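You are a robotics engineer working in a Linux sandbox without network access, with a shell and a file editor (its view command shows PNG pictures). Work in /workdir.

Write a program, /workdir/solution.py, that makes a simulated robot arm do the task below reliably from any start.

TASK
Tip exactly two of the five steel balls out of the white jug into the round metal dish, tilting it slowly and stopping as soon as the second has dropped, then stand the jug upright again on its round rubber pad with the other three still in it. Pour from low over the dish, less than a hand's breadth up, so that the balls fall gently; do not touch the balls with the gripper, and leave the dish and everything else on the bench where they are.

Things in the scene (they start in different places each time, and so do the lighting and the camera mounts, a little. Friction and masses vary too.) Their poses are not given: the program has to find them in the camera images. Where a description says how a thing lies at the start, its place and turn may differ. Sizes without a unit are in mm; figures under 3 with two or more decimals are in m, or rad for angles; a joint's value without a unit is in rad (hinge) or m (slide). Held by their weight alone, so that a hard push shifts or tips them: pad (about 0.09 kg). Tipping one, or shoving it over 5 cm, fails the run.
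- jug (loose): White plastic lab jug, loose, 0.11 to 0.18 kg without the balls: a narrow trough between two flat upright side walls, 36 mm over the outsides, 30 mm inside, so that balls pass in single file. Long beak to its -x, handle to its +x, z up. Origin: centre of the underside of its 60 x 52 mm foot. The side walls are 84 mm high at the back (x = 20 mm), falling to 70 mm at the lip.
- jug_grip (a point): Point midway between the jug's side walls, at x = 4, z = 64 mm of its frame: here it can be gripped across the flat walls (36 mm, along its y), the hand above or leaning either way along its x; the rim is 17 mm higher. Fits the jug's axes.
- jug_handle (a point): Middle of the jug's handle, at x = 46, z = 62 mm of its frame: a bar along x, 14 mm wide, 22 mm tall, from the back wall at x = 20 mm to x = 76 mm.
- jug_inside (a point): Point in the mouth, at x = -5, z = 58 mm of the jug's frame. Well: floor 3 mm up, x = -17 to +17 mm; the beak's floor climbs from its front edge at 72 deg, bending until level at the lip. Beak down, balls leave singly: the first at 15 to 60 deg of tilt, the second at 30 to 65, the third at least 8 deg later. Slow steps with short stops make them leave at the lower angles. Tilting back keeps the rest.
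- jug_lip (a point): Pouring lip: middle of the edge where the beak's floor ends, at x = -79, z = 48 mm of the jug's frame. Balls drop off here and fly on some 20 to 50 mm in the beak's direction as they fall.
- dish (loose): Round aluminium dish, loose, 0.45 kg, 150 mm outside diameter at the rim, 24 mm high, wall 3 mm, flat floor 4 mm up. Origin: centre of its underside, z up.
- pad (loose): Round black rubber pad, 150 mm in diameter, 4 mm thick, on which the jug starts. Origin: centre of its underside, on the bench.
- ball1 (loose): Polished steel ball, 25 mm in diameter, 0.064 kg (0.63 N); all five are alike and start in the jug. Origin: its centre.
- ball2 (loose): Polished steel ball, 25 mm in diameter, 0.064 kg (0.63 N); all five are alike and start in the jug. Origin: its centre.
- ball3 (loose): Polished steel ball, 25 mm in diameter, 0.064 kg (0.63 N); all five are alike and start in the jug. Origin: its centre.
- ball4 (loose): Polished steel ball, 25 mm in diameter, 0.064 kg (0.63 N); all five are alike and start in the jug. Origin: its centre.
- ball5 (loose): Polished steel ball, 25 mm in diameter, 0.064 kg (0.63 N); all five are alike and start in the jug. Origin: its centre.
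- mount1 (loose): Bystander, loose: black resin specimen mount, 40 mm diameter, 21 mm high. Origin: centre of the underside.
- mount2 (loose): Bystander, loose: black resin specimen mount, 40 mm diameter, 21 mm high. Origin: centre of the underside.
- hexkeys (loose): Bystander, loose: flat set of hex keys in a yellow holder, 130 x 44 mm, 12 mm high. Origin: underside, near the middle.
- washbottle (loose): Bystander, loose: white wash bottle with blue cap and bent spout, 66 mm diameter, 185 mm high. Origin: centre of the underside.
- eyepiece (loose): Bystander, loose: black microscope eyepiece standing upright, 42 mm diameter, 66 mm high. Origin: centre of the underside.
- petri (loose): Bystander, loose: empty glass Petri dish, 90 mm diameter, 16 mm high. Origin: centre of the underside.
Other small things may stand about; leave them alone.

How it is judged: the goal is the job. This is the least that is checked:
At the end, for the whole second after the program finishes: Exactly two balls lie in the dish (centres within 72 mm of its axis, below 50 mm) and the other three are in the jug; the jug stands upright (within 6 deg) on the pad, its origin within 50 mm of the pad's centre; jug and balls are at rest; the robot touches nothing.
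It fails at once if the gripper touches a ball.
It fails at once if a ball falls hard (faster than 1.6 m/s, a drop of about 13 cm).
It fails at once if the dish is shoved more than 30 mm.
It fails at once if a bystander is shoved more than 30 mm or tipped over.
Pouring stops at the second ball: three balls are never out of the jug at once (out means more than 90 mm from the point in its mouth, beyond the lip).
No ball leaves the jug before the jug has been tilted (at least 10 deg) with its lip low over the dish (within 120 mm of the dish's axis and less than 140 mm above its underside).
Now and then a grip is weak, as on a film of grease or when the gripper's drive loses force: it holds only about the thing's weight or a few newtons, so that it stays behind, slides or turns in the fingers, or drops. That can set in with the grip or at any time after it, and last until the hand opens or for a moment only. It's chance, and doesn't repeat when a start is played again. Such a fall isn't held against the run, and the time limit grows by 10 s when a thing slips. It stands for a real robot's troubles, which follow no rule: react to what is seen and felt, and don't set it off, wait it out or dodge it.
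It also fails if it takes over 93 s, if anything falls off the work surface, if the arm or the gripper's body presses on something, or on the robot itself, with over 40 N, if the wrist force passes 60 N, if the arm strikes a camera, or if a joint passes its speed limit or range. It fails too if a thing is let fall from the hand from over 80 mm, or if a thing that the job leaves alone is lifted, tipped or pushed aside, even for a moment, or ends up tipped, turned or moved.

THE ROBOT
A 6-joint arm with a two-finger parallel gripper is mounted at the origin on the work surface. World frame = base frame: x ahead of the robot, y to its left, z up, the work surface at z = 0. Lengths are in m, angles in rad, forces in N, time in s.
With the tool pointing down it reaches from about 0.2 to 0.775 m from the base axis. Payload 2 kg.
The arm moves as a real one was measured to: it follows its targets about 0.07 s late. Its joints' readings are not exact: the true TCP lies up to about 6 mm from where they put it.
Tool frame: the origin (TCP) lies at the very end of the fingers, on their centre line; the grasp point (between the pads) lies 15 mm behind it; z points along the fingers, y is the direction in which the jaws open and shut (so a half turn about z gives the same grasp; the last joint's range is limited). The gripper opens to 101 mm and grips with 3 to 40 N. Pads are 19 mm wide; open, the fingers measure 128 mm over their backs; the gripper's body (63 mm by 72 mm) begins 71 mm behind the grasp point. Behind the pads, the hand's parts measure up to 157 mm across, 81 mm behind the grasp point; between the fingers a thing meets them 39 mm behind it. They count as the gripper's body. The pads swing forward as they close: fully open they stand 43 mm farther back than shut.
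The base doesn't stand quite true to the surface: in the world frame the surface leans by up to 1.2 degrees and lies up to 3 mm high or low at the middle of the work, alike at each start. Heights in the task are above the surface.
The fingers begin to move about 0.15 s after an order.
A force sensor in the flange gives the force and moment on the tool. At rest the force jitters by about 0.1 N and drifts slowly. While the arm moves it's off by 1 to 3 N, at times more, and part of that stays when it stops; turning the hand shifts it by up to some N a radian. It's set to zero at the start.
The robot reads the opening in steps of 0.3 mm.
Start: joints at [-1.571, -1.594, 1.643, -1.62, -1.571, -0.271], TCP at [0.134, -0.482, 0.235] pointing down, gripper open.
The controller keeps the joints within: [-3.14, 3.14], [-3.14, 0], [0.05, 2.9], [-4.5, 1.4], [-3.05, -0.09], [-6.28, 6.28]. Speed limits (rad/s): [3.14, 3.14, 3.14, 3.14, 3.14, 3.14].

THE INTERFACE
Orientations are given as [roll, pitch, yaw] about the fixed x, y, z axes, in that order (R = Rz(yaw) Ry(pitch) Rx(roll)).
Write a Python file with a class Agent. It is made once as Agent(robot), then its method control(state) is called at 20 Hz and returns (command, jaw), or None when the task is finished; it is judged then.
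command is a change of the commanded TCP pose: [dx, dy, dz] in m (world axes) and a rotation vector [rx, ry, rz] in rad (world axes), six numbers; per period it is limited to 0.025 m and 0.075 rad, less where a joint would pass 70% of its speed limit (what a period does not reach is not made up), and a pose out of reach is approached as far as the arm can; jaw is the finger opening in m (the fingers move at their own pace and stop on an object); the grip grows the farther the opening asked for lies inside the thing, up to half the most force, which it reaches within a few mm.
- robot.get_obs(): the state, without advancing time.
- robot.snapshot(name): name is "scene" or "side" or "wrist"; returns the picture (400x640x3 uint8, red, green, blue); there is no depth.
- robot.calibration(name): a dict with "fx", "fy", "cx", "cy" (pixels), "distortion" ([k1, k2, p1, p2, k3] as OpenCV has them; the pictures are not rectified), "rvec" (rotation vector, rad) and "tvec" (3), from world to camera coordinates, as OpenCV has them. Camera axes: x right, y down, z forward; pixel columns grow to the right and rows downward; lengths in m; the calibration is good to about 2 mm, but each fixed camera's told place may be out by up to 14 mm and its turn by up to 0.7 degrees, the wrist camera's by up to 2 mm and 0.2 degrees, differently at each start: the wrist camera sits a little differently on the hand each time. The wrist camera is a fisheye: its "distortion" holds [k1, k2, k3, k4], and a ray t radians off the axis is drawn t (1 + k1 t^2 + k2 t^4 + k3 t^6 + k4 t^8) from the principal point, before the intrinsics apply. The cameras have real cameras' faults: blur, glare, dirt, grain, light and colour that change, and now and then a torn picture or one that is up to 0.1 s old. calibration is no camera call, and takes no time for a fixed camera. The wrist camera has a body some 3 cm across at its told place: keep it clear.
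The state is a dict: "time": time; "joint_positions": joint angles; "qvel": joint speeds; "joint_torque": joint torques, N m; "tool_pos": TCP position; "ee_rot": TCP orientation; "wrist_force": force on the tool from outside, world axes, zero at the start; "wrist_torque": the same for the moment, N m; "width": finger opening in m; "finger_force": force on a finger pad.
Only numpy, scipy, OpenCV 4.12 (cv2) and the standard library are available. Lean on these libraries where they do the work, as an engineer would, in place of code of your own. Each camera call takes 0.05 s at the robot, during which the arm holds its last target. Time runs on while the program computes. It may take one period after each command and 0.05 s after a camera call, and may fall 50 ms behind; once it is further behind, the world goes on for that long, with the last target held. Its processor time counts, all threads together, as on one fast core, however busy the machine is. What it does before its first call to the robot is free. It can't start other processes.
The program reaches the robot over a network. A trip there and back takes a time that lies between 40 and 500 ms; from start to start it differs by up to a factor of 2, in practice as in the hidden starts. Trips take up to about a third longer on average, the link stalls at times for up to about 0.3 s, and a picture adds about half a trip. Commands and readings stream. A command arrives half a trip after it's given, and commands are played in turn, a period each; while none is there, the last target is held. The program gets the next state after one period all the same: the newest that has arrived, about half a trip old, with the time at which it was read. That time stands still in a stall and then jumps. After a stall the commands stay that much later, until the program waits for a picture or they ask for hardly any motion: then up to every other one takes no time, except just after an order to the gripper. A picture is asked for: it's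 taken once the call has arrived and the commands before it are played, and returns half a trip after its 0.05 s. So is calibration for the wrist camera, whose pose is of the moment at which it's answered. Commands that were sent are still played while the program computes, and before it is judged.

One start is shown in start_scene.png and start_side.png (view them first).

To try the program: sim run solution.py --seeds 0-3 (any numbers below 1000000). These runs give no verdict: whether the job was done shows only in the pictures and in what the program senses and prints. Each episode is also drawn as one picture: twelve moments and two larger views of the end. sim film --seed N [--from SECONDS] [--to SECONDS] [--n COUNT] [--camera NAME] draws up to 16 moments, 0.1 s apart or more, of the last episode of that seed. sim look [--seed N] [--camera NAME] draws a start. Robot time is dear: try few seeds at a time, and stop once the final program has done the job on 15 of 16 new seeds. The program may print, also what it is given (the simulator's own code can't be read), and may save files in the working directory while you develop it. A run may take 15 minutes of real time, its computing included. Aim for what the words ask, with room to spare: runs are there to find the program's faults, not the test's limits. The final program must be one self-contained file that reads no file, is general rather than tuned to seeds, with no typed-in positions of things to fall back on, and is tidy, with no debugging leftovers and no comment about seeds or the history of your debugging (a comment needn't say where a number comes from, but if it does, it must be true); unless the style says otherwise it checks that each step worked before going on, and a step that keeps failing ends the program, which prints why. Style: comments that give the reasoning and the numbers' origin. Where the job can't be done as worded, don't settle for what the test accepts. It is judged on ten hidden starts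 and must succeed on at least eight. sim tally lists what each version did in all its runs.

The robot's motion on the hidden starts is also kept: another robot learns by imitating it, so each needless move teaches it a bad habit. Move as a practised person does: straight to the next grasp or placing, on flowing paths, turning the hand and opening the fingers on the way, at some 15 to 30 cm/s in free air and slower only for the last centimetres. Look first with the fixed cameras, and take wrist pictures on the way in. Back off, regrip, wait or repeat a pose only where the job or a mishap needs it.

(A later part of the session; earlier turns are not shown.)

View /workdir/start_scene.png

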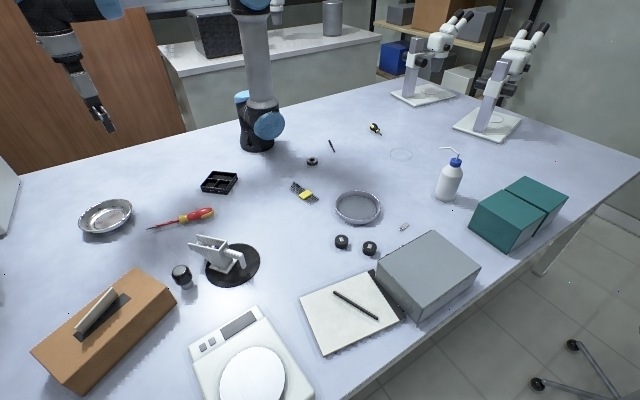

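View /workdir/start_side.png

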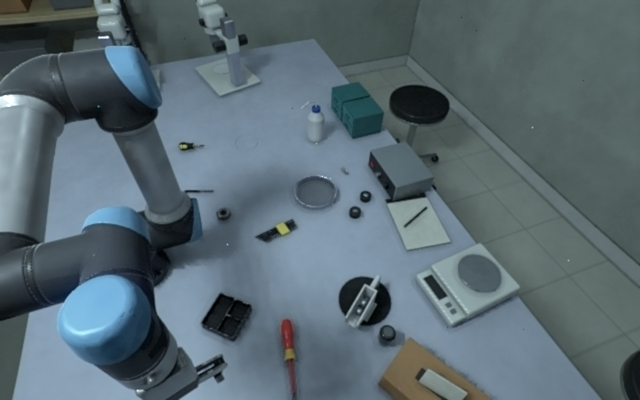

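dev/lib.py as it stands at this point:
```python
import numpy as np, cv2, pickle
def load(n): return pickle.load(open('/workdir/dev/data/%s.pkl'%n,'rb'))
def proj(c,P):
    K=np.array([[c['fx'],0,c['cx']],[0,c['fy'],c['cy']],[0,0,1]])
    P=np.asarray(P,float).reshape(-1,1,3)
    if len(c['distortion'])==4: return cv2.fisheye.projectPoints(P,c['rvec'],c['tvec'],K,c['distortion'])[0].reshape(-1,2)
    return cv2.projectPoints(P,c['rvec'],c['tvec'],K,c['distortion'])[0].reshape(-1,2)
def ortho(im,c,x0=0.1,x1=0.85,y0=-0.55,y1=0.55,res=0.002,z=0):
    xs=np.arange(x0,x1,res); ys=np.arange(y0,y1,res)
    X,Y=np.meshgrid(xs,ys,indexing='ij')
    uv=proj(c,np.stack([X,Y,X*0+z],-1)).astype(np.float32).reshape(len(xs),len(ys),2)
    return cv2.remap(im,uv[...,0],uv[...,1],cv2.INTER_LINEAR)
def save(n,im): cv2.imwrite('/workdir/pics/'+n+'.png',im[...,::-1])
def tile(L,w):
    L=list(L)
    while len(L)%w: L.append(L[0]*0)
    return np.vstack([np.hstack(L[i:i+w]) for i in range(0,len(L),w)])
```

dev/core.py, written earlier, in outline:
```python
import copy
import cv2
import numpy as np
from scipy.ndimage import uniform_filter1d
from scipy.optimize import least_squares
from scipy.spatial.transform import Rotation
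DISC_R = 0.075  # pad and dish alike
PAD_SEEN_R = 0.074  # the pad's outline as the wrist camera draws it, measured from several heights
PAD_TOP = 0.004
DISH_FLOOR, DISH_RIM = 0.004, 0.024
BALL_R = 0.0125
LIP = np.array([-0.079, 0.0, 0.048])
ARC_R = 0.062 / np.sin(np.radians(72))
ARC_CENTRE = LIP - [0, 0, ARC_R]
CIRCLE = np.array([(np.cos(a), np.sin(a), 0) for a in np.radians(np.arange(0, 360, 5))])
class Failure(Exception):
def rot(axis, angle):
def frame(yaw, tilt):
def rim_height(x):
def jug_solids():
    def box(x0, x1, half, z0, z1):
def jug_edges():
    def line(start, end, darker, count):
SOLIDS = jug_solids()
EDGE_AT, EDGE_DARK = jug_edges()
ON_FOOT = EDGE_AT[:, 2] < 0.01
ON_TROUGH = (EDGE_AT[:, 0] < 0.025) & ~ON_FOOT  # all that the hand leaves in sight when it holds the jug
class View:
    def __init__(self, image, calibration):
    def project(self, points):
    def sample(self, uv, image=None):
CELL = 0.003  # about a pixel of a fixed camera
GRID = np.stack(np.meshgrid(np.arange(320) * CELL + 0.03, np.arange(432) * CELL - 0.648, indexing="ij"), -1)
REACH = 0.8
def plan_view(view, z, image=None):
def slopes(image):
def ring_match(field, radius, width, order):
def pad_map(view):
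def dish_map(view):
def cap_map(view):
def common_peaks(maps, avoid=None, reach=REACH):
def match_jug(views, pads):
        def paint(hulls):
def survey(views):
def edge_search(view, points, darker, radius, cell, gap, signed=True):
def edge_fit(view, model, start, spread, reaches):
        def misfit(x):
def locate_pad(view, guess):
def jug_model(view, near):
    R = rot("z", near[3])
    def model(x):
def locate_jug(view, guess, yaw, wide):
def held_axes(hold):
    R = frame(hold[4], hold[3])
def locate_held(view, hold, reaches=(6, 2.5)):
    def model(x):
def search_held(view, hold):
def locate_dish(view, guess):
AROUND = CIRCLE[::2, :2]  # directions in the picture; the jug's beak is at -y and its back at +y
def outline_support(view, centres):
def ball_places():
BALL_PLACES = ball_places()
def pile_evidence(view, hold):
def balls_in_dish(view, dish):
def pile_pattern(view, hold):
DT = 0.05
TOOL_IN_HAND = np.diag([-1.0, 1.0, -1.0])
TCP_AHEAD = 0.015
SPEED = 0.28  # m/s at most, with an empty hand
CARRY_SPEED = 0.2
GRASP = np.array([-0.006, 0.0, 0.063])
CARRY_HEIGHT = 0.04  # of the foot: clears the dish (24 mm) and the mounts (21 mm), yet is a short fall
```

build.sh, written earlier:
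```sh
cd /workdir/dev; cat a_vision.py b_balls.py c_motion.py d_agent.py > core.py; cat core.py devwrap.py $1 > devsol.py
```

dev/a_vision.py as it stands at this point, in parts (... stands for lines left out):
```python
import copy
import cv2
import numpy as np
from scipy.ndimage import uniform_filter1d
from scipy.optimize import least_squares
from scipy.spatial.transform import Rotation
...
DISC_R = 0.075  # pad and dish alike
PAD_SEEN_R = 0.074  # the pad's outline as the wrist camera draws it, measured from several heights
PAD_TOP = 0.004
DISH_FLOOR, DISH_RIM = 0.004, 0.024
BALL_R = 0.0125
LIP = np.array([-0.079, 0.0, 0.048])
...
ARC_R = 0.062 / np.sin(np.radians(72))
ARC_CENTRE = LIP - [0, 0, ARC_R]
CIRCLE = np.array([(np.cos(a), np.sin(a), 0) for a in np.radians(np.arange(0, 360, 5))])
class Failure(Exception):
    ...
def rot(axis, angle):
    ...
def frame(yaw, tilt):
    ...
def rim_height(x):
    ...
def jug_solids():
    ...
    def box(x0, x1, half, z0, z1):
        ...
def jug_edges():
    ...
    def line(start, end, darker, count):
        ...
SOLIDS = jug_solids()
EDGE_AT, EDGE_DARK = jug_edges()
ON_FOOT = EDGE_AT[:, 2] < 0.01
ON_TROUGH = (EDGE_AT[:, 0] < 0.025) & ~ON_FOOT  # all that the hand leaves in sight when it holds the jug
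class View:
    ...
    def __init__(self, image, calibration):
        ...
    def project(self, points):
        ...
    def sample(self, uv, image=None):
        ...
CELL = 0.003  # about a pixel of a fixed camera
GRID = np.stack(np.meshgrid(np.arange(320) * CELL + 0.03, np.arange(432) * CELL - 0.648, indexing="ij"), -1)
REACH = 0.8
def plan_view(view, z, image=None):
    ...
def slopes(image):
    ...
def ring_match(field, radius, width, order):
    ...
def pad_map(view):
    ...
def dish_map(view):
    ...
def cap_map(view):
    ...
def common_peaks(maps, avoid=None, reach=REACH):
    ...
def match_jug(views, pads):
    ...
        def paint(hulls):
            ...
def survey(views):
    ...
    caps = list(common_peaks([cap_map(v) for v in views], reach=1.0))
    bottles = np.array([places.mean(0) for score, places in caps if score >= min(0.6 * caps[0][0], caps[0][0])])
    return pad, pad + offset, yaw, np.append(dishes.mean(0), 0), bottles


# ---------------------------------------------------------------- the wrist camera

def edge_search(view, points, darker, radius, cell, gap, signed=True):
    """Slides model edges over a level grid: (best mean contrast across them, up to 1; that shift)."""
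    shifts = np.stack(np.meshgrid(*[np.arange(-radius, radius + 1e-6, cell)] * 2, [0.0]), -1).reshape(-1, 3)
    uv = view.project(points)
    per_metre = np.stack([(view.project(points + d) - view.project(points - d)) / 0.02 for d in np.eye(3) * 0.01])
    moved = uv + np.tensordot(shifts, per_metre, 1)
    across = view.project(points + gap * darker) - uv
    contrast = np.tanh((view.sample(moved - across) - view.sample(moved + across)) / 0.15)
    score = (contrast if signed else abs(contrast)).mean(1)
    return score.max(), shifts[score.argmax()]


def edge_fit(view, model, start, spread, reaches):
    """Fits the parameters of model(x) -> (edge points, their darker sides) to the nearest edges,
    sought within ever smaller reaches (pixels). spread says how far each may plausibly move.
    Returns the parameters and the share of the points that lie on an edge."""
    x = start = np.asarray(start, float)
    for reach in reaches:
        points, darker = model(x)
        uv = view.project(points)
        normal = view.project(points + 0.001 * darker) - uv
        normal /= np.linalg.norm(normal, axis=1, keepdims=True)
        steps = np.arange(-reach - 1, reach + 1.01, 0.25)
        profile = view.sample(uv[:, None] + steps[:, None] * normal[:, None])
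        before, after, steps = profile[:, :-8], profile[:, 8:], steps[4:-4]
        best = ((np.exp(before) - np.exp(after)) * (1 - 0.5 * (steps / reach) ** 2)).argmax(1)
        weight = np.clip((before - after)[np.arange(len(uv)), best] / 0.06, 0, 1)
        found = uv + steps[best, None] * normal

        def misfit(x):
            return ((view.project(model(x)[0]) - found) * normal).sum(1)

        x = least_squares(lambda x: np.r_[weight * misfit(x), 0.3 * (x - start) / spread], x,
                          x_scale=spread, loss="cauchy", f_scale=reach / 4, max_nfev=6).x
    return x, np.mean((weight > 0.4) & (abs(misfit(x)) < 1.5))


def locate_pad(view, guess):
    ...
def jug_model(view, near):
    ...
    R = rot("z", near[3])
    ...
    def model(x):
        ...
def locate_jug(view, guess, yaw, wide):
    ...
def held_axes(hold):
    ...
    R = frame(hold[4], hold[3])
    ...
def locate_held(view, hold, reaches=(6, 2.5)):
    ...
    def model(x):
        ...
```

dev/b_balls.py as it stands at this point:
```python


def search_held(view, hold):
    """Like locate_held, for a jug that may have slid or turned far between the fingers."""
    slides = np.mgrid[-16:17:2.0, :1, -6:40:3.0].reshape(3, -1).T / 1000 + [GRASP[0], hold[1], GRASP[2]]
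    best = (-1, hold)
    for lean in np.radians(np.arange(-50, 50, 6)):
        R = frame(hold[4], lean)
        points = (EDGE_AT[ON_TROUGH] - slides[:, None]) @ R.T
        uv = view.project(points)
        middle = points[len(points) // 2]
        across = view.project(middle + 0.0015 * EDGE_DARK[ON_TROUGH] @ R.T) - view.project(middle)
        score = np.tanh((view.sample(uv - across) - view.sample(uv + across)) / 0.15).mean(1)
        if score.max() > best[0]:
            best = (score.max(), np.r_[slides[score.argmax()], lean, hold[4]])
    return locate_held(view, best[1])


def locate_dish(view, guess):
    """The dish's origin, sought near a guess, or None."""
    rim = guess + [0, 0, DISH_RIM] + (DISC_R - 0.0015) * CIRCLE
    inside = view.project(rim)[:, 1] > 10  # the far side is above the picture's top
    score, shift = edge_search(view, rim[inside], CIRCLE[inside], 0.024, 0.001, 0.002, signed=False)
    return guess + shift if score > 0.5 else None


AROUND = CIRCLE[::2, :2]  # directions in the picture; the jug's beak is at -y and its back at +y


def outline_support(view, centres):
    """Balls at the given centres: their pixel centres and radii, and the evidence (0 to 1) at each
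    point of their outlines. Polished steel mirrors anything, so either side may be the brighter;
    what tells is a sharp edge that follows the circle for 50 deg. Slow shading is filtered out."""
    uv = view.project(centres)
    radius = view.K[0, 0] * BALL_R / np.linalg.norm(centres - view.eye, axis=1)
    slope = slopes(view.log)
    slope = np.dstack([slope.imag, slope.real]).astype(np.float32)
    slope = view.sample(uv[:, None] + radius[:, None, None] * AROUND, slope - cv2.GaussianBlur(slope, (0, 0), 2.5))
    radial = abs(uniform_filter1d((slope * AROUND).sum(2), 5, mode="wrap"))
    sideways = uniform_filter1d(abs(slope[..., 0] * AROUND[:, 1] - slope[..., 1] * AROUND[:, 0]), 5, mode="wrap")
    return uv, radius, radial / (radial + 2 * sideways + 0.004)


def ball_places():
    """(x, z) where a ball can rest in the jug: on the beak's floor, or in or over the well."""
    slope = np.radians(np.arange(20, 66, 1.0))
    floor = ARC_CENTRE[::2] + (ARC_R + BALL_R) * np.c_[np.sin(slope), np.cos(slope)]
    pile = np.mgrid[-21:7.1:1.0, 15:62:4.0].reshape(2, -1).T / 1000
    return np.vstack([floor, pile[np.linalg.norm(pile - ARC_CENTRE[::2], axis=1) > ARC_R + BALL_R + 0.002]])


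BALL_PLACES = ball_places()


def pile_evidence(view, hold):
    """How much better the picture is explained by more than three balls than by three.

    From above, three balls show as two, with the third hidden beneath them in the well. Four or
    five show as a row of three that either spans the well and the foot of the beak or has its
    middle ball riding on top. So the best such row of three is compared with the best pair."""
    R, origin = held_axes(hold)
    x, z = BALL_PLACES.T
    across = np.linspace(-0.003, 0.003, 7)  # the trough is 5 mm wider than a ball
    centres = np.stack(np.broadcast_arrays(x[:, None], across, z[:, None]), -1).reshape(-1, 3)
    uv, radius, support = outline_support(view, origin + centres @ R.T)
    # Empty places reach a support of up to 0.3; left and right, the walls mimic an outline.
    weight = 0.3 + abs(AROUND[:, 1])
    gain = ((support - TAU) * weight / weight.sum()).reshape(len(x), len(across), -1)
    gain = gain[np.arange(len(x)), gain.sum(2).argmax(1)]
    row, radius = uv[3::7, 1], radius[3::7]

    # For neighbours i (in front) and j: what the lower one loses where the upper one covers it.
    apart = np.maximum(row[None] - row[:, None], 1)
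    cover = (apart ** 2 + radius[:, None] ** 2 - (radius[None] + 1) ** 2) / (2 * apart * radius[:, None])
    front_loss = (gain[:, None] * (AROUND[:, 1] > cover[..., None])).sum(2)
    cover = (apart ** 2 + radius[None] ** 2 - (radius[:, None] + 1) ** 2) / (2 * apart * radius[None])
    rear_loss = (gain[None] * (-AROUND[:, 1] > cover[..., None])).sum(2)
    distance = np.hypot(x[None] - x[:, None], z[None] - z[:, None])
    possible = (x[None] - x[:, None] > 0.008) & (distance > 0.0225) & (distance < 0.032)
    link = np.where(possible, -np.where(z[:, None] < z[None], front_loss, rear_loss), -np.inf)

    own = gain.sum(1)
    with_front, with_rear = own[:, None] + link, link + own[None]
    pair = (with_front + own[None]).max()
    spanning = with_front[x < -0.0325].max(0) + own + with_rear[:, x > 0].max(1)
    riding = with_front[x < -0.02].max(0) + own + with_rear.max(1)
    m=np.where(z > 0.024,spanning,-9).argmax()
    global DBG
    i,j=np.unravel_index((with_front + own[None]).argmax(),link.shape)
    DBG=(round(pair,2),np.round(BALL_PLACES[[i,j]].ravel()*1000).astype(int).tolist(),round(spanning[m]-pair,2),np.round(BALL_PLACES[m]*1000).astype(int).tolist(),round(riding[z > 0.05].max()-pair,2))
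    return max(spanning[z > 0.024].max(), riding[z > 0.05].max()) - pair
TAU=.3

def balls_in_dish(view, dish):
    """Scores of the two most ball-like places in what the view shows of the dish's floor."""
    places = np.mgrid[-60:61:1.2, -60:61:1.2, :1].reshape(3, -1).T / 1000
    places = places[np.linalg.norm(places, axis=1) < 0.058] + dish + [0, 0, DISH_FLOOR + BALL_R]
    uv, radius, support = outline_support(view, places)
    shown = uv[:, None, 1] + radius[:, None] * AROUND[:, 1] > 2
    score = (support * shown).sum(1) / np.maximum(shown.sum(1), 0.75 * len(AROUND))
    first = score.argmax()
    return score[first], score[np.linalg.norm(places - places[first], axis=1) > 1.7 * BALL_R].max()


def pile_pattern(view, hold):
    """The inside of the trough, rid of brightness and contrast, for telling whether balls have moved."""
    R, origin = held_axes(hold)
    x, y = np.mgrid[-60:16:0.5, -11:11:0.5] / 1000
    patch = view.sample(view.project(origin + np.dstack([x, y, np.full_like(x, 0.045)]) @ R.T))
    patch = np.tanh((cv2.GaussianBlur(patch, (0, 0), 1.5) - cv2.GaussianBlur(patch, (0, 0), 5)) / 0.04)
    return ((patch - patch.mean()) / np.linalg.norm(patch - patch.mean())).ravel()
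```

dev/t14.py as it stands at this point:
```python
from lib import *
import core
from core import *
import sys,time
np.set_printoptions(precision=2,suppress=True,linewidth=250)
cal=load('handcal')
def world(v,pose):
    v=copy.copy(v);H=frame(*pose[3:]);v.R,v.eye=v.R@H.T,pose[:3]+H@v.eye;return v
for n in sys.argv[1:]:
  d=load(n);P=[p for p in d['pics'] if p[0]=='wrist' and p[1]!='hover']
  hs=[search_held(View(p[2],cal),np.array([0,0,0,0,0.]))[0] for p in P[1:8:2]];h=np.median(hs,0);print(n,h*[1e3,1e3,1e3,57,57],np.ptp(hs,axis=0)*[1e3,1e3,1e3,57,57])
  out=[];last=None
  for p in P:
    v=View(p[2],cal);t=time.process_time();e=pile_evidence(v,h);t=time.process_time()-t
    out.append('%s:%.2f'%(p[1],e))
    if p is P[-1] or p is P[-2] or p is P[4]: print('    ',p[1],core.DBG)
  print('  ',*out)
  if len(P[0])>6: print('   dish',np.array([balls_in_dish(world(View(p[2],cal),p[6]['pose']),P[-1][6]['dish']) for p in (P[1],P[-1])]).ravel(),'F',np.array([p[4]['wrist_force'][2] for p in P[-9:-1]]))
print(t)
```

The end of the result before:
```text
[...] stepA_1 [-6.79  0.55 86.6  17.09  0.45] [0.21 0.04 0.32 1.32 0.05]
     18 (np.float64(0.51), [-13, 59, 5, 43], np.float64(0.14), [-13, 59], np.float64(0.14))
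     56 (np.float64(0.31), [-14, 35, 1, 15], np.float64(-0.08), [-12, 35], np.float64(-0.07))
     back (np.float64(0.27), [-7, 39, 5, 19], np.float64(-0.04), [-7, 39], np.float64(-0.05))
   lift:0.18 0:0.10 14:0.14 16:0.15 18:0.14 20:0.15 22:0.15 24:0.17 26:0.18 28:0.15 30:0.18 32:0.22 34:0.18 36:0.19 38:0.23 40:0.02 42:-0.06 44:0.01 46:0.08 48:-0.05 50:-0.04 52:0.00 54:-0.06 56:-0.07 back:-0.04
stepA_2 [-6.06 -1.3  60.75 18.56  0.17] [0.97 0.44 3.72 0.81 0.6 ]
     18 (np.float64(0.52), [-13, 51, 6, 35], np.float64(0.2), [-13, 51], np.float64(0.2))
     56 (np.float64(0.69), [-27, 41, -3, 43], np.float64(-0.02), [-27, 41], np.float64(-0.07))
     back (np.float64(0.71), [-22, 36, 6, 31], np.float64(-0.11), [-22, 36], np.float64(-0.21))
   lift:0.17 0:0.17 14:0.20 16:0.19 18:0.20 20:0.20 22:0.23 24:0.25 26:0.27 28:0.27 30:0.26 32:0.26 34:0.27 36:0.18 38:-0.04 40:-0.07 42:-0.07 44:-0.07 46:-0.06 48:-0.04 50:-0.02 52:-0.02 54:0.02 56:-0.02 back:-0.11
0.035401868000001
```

```bash
cd /workdir/dev; cat > t15.py <<'E'
from lib import *
import core
from core import *
import sys,time
np.set_printoptions(precision=4,suppress=True,linewidth=250)
cal=load('handcal');L=[]
def world(v,pose):
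    v=copy.copy(v);H=frame(*pose[3:]);v.R,v.eye=v.R@H.T,pose[:3]+H@v.eye;return v
for n in sys.argv[1:]:
  d=load(n);P=[p for p in d['pics'] if p[0]=='wrist' and p[1]!='hover']
  p=P[1];v=world(View(p[2],cal),p[6]['pose']);D=locate_dish(v,p[6]['dish']);print(n,D-p[6]['dish'])
  p=P[-1];v=world(View(p[2],cal),p[6]['pose'])
  a=v.image[:220,220:490].astype(float);a=(a/np.percentile(a,99)*240).clip(0,255).astype(np.uint8);a=cv2.resize(a,None,fx=1.8,fy=1.8,interpolation=cv2.INTER_CUBIC)
  f=lambda uv:tuple(((uv-[220,0]+.5)*1.8).astype(int))
  for r,z in ((.075,.024),(.065,.004),(.058,.0165)):
    for uv in v.project(D+[0,0,z]+r*CIRCLE): cv2.circle(a,f(uv),1,(255,0,0),-1)
  cv2.putText(a,'%.2f %.2f | %.2f %.2f'%(*balls_in_dish(v,D),*balls_in_dish(world(View(P[1][2],cal),P[1][6]['pose']),D)),(5,380),0,.7,(255,255,0),2)
  L.append(a)
save('z',tile(L,4))
E
python3 t15.py f2_{0,11,12,13} f1_{7,8,9,10}
```

View /workdir/pics/z.png

```text
f2_0 [0.    0.007 0.   ]
f2_11 [0.014 0.01  0.   ]
f2_12 [ 0.004 -0.01   0.   ]
f2_13 [-0.002  0.002  0.   ]
f1_7 [-0.005 -0.006  0.   ]
f1_8 [-0.003  0.002  0.   ]
f1_9 [-0.003  0.011  0.   ]
f1_10 [-0.003  0.003  0.   ]
```

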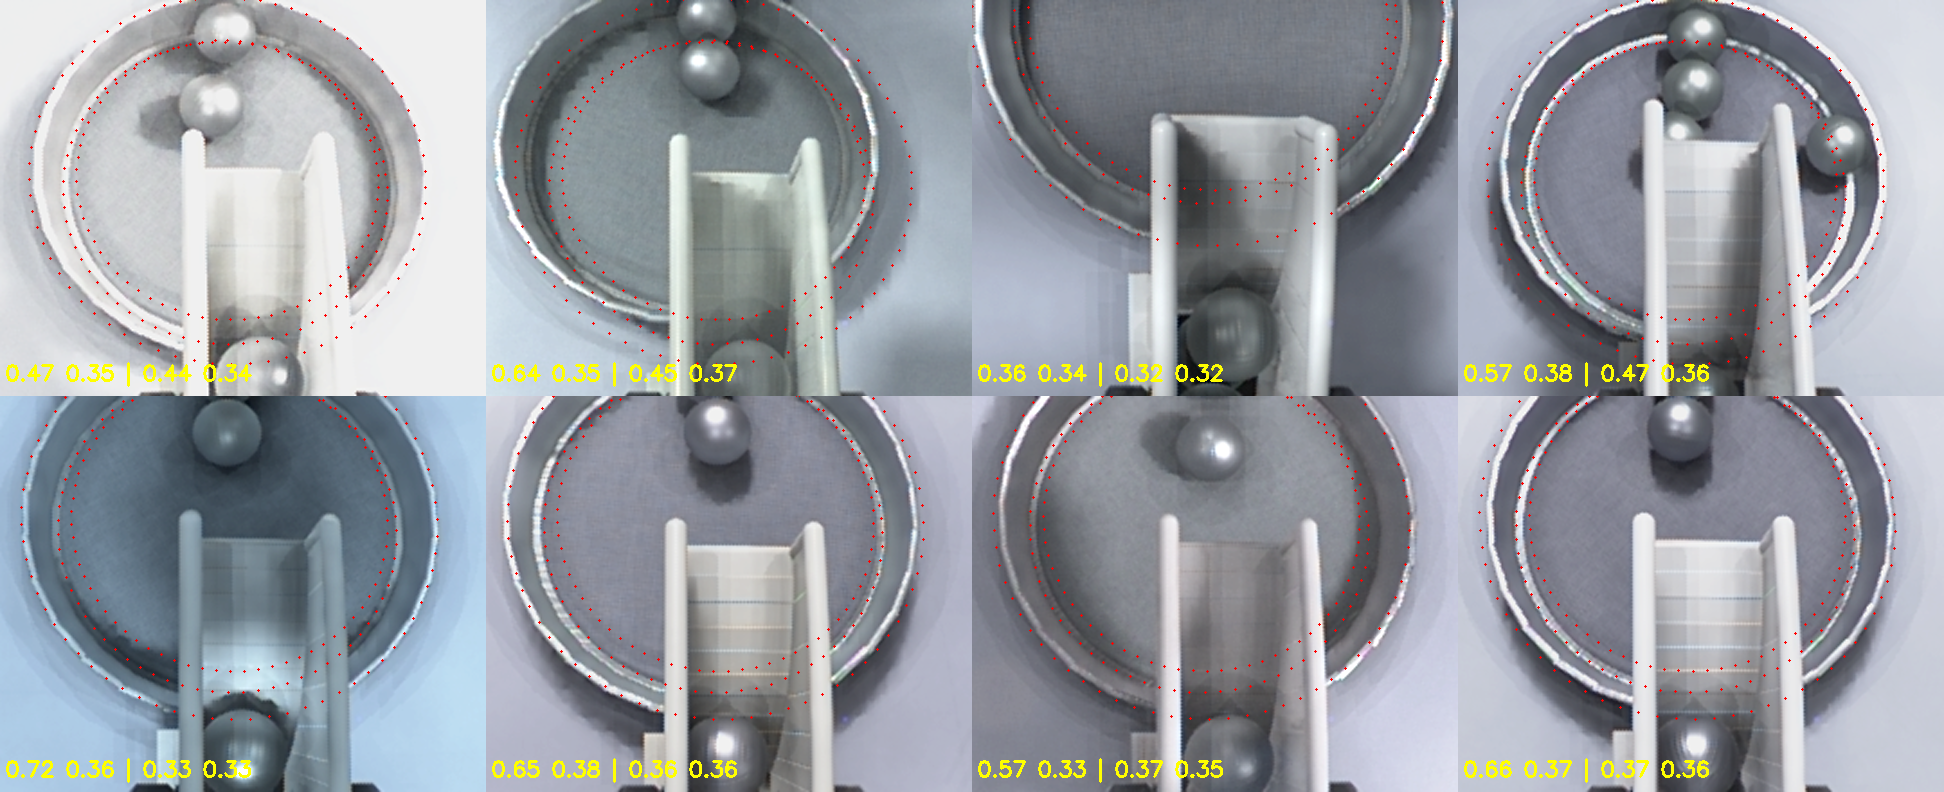

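```bash
cd /workdir/dev; python3 - <<'E'
s=open('a_vision.py').read()
a=s.index('def edge_search');b=s.index('def edge_fit')
s=s[:a]+'''def edge_search(view, points, darker, radius, cell, gap, ridge=False):
    """Slides model edges over a level grid: (best mean contrast across them, up to 1; that shift).
    With ridge, the model is of bright lines instead of edges."""
    shifts = np.stack(np.meshgrid(*[np.arange(-radius, radius + 1e-6, cell)] * 2, [0.0]), -1).reshape(-1, 3)
    uv = view.project(points)
    per_metre = np.stack([(view.project(points + d) - view.project(points - d)) / 0.02 for d in np.eye(3) * 0.01])
    moved = uv + np.tensordot(shifts, per_metre, 1)
    across = view.project(points + gap * darker) - uv
    behind, ahead = view.sample(moved - across), view.sample(moved + across)
    contrast = view.sample(moved) - (behind + ahead) / 2 if ridge else behind - ahead
    score = np.tanh(contrast / 0.15).mean(1)
    return score.max(), shifts[score.argmax()]


'''+s[b:]
open('a_vision.py','w').write(s)
s=open('b_balls.py').read()
a=s.index('def locate_dish');b=s.index('AROUND = ')
s=s[:a]+'''def locate_dish(view, guess):
    """The dish's origin, from its shining rim, sought near a guess; or None."""
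    rim = guess + [0, 0, DISH_RIM] + (DISC_R - 0.0015) * CIRCLE
    shown = view.project(rim)[:, 1] > 10  # the far side may be above the picture's top
    score, shift = edge_search(view, rim[shown], CIRCLE[shown], 0.024, 0.001, 0.003, ridge=True)
    print('dishscore',round(score,2))
    return guess + shift if score > 0.3 else None


'''+s[b:]
a=s.index('def balls_in_dish');b=s.index('def pile_pattern')
s=s[:a]+'''def balls_in_dish(view, dish, jug_outline):
    """Scores of the two most ball-like places in what the view shows of the dish's floor."""
    places = np.mgrid[-66:67:1.2, -66:67:1.2, :1].reshape(3, -1).T / 1000
    places = places[np.linalg.norm(places, axis=1) < 0.066] + dish + [0, 0, DISH_FLOOR + BALL_R]
    uv, radius, support = outline_support(view, places)
    clear = np.pad(np.ones(np.subtract(view.log.shape, 4), np.float32), 2)
    cv2.fillConvexPoly(clear, cv2.convexHull(jug_outline.astype(np.int32)), 0)
    shown = view.sample(uv[:, None] + radius[:, None, None] * AROUND, clear)
    score = (support * shown).sum(1) / np.maximum(shown.sum(1), 0.75 * len(AROUND))
    first = score.argmax()
    return score[first], score[np.linalg.norm(places - places[first], axis=1) > 1.7 * BALL_R].max()


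'''+s[b:]
a=s.index('    spanning = with_front');b=s.index('TAU=.3')
s=s[:a]+'''    middle = (x > -0.0205) & (x < -0.0075)
    spanning = with_front[x < -0.0315].max(0) + own + with_rear[:, x > -0.0005].max(1)
    riding = with_front[x < -0.02].max(0) + own + with_rear[:, x > -0.0025].max(1)
    return max(spanning[middle & (z > 0.024)].max(), riding[middle & (z > 0.05)].max()) - pair
'''+s[b:]
open('b_balls.py','w').write(s)
E
bash build.sh
python3 - <<'E'
s=open('/workdir/dev/t15.py').read()
s=s.replace("  cv2.putText(a,'%.2f","  R,o=held_axes(p[6]['hold']);J=View(p[2],cal).project(o+SOLIDS[:5].reshape(-1,3)@R.T)\n  cv2.putText(a,'%.2f").replace("(v,D)","(v,D,J)").replace("['pose']),D))","['pose']),D,J))")
open('/workdir/dev/t15.py','w').write(s)
s=open('/workdir/dev/t14.py').read()
s='\n'.join(l for l in s.split('\n') if 'DBG' not in l and 'dish' not in l)
s=s.replace("print(n,h*","h=locate_held(View(P[2][2],cal),P[2][6]['hold'])[0] if len(P[0])>6 and n!='f2_13' else h;print(n,h*")
open('/workdir/dev/t14.py','w').write(s)
E
python3 t15.py f2_{0,11,12,13} f1_{7,8,9,10};python3 t14.py f2_{0,11,12,13} f1_{7,8,9,10} pourB_{5,6} stepA_{1,2}
```

View /workdir/pics/z.png

```text
dishscore 0.55
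f2_0 [-0.002  0.008  0.   ]
dishscore 0.24
f2_0 [-4.74 -1.92 61.99 30.93  0.35] [ 5.85  0.59 11.29 47.1   0.66]
   0:0.10 0:0.20 14:0.25 16:0.27 18:0.26 20:0.25 22:0.24 24:0.24 26:0.26 28:0.27 29:0.27 30:0.27 31:0.26 32:0.27 33:0.27 34:0.28 35:0.28 36:0.18 37:0.29 37:-0.12 37:-0.33 37:-0.34 0:-0.26
f2_11 [-5.42 -1.63 64.61 29.97  0.38] [2.87 0.36 1.76 5.41 0.75]
   0:0.16 0:0.19 14:0.20 16:0.20 18:0.20 20:0.21 22:0.23 24:0.22 26:0.22 28:0.23 29:0.22 30:0.21 31:0.22 32:0.22 33:0.23 34:0.22 35:0.22 35:0.07 35:-0.14 35:-0.26 0:-0.18
f2_12 [-5.98 -0.65 63.58 -0.64  0.53] [1.29 0.7  5.65 4.71 0.52]
   0:0.11 0:0.15 14:0.15 16:0.16 18:0.14 20:0.11 22:0.11 24:0.10 26:0.10 28:0.09 29:0.12 30:0.12 31:0.12 32:0.13 33:0.13 34:0.13 35:0.14 36:0.04 36:-0.08 36:-0.12 36:-0.11 0:-0.32
f2_13 [ 3.66 -1.56 59.78 32.39 -0.11] [0.24 0.21 1.01 0.85 0.18]
   0:0.18 0:0.11 14:0.08 16:0.07 18:0.07 20:0.08 22:0.08 24:0.08 26:0.09 28:0.10 29:0.08 30:0.10 31:0.11 32:0.11 33:0.09 34:0.08 35:0.10 36:0.17 36:0.12 36:-0.22 36:-0.25 37:-0.22 38:-0.19 39:-0.16 40:-0.15 41:-0.14 42:-0.14 43:-0.14 44:-0.13 45:-0.15 46:-0.16 47:-0.15 48:-0.16 49:-0.15 50:-0.15 51:-0.13 52:-0.16 53:-0.20 54:-0.16 54:-0.03 54:-0.05 0:-0.10
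f1_7 [-5.39 -0.36 62.94 18.12  0.05] [4.33 0.76 7.07 7.45 0.68]
   0:0.18 0:0.22 14:0.23 16:0.23 18:0.23 20:0.25 22:0.26 24:0.25 26:0.26 28:0.26 29:0.26 30:0.26 31:0.26 32:0.27 33:0.28 34:0.28 35:0.21 36:-0.24 36:-0.10 36:-0.11 0:-0.27
f1_8 [-6.06 -0.08 65.71 19.38  0.03] [0.08 0.07 0.2  0.28 0.13]
   0:0.26 0:0.13 14:0.18 16:0.18 18:0.18 20:0.19 22:0.19 24:0.21 26:0.21 28:0.21 29:0.22 30:0.20 31:0.21 32:0.23 33:0.21 34:0.23 35:0.22 36:0.20 37:-0.02 38:-0.09 38:-0.10 38:-0.08 0:-0.07
f1_9 [-6.37 -1.82 62.41 20.35 -0.37] [10.11  0.77  7.33 10.65  0.95]
   0:0.17 0:0.28 14:0.27 16:0.27 18:0.26 20:0.27 22:0.26 22:0.27 24:0.26 26:0.23 28:0.26 29:0.26 30:0.26 30:0.25 31:0.26 32:0.25 33:0.26 33:0.27 34:0.25 35:0.27 36:0.26 37:0.17 38:-0.03 38:-0.02 38:-0.02 38:-0.02 38:-0.04 38:-0.05 0:-0.29
f1_10 [-5.26  0.52 62.87 19.34  0.34] [0.21 0.04 0.58 0.76 0.06]
   0:0.22 0:0.17 14:0.25 16:0.25 18:0.25 20:0.24 22:0.25 24:0.27 26:0.27 28:0.29 29:0.28 30:0.29 31:0.30 32:0.28 33:0.28 34:0.29 35:0.28 36:0.24 37:0.25 38:0.06 39:-0.07 39:-0.08 39:-0.08 0:-0.11
pourB_5 [ 4.06 -1.39 63.45 20.33  0.23] [0.2  0.14 0.32 0.46 0.22]
   grip:0.17 lift:0.18 t0:0.17 11:0.17 13:0.18 15:0.19 17:0.20 18:0.18 20:0.19 22:0.16 24:0.16 25:0.18 27:0.18 29:0.16 31:0.14 32:0.15 34:0.16 36:0.12 38:-0.08 39:-0.12 41:-0.11 43:-0.07 45:0.05 46:-0.01 48:-0.00 50:-0.02 52:-0.02 53:-0.02 55:-0.03 57:-0.02 59:-0.02 60:-0.03 62:-0.04 64:0.00 66:-0.02 67:-0.01 69:-0.05 71:-0.06 end:-0.06 back:-0.07
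pourB_6 [ 2.71 -1.47 62.61 17.52  0.55] [0.7  0.11 1.27 0.9  0.24]
   grip:0.06 lift:0.14 t0:0.14 11:0.12 13:0.11 15:0.10 17:0.11 18:0.11 20:0.12 22:0.13 24:0.13 25:0.14 27:0.13 29:0.16 31:0.19 32:0.18 34:0.18 36:0.20 38:0.08 39:-0.05 41:-0.03 43:-0.11 45:-0.06 46:-0.10 48:-0.10 50:-0.09 52:-0.11 53:-0.13 55:-0.12 57:-0.11 59:-0.11 60:-0.05 62:-0.00 64:-0.01 66:0.00 67:-0.10 69:-0.04 71:-0.02 end:-0.03 back:0.05
stepA_1 [-6.79  0.55 86.6  17.09  0.45] [0.21 0.04 0.32 1.32 0.05]
   lift:0.18 0:0.10 14:0.14 16:0.15 18:0.14 20:0.15 22:0.15 24:0.17 26:0.18 28:0.15 30:0.18 32:0.22 34:0.18 36:0.19 38:0.10 40:0.02 42:-0.06 44:0.01 46:0.08 48:-0.05 50:-0.04 52:0.00 54:-0.04 56:-0.06 back:-0.04
stepA_2 [-6.06 -1.3  60.75 18.56  0.17] [0.97 0.44 3.72 0.81 0.6 ]
   lift:0.17 0:0.17 14:0.20 16:0.19 18:0.20 20:0.20 22:0.23 24:0.25 26:0.27 28:0.27 30:0.26 32:0.26 34:0.27 36:0.18 38:-0.14 40:-0.17 42:-0.17 44:-0.21 46:-0.22 48:-0.22 50:-0.20 52:-0.21 54:-0.20 56:-0.23 back:-0.19
0.034359046000000504
Traceback (most recent call last):
  File "/workdir/dev/t15.py", line 11, in <module>
    p=P[1];v=world(View(p[2],cal),p[6]['pose']);D=locate_dish(v,p[6]['dish']);print(n,D-p[6]['dish'])
                                                                                      ~^~~~~~~~~~~~~
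TypeError: unsupported operand type(s) for -: 'NoneType' and 'float'
```

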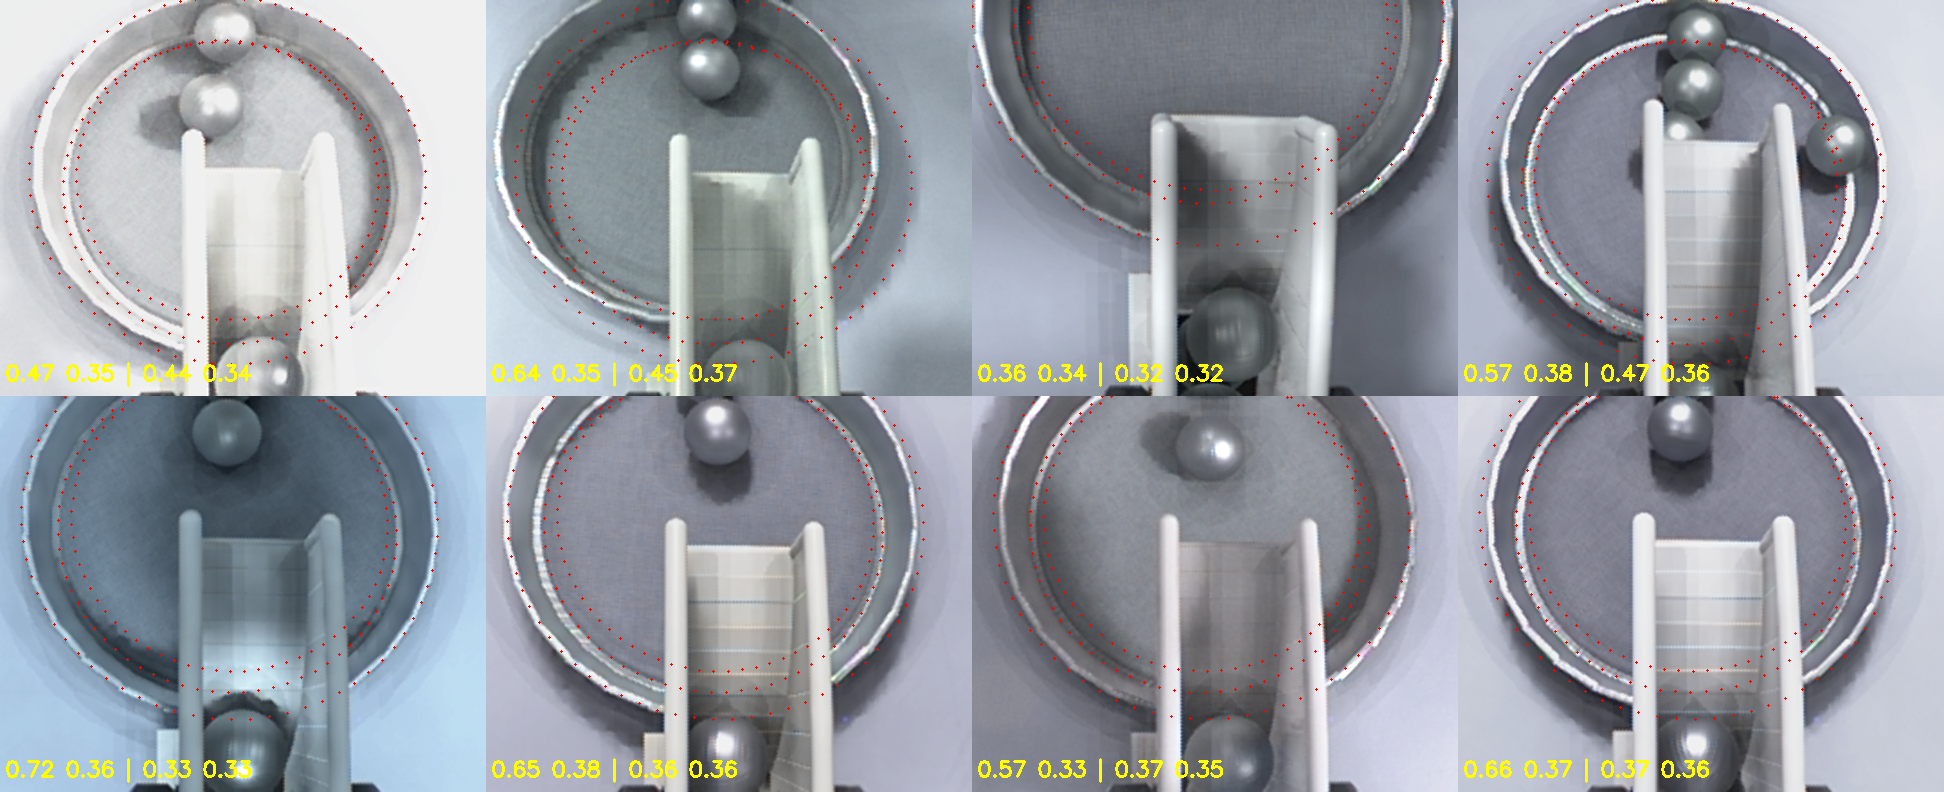

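```bash
cd /workdir/dev; python3 - <<'E'
s=open('b_balls.py').read()
a=s.index('def locate_dish');b=s.index('AROUND = ')
s=s[:a]+'''def locate_dish(view, guess):
    """The dish's origin, from its shining rim, sought near a guess; or None. The bench leans,
    so the height is sought too."""
    rim = [0, 0, DISH_RIM] + (DISC_R - 0.002) * CIRCLE
    shown = view.project(guess + rim)[:, 1] > 10  # the far side may be above the picture's top
    tries = []
    for start in guess + np.outer(np.arange(-0.009, 0.01, 0.003), [0, 0, 1]):
        score, shift = edge_search(view, start + rim[shown], CIRCLE[shown], 0.024, 0.001, 0.003, ridge=True)
        tries.append((score, start + shift))
    score, dish = max(tries, key=lambda t: t[0])
    print('dishscore',round(score,2))
    return dish if score > 0.3 else None


'''+s[b:]
open('b_balls.py','w').write(s)
E
bash build.sh; python3 t15.py f2_{0,11,12,13} f1_{7,8,9,10}; python3 - <<'E'
from lib import *
for n in 'f2_0 f2_11 f2_12 f2_13 f1_7 f1_8 f1_9 f1_10'.split():
    I=load(n)['pics'][-1][6];print(n,I['pad'].round(4),I['dish'].round(3))
E
```

View /workdir/pics/z.png

```text
dishscore 0.55
f2_0 [-0.001  0.008  0.003]
dishscore 0.81
f2_11 [-0.004  0.01  -0.006]
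dishscore 0.76
f2_12 [ 0.004 -0.01   0.006]
dishscore 0.81
f2_13 [-0.003  0.008 -0.006]
dishscore 0.74
f1_7 [-0.003 -0.005  0.003]
dishscore 0.82
f1_8 [-0.001  0.     0.003]
dishscore 0.71
f1_9 [-0.004  0.013  0.003]
dishscore 0.83
f1_10 [-0.004  0.005 -0.003]
f2_0 [5.919e-01 9.890e-02 1.000e-04] [ 0.439 -0.23  -0.004]
f2_11 [ 0.4202 -0.3084  0.0018] [ 0.376  0.266 -0.002]
f2_12 [ 0.5409  0.3329 -0.001 ] [ 0.572 -0.202 -0.005]
f2_13 [ 0.4688 -0.3381  0.0041] [0.522 0.322 0.   ]
f1_7 [5.973e-01 1.893e-01 3.000e-04] [ 0.501 -0.18  -0.004]
f1_8 [ 4.806e-01  1.374e-01 -2.000e-04] [ 0.431 -0.182 -0.004]
f1_9 [ 0.4681  0.2362 -0.0009] [ 0.564 -0.146 -0.005]
f1_10 [ 0.5308 -0.1649  0.0008] [ 0.498  0.242 -0.003]
```

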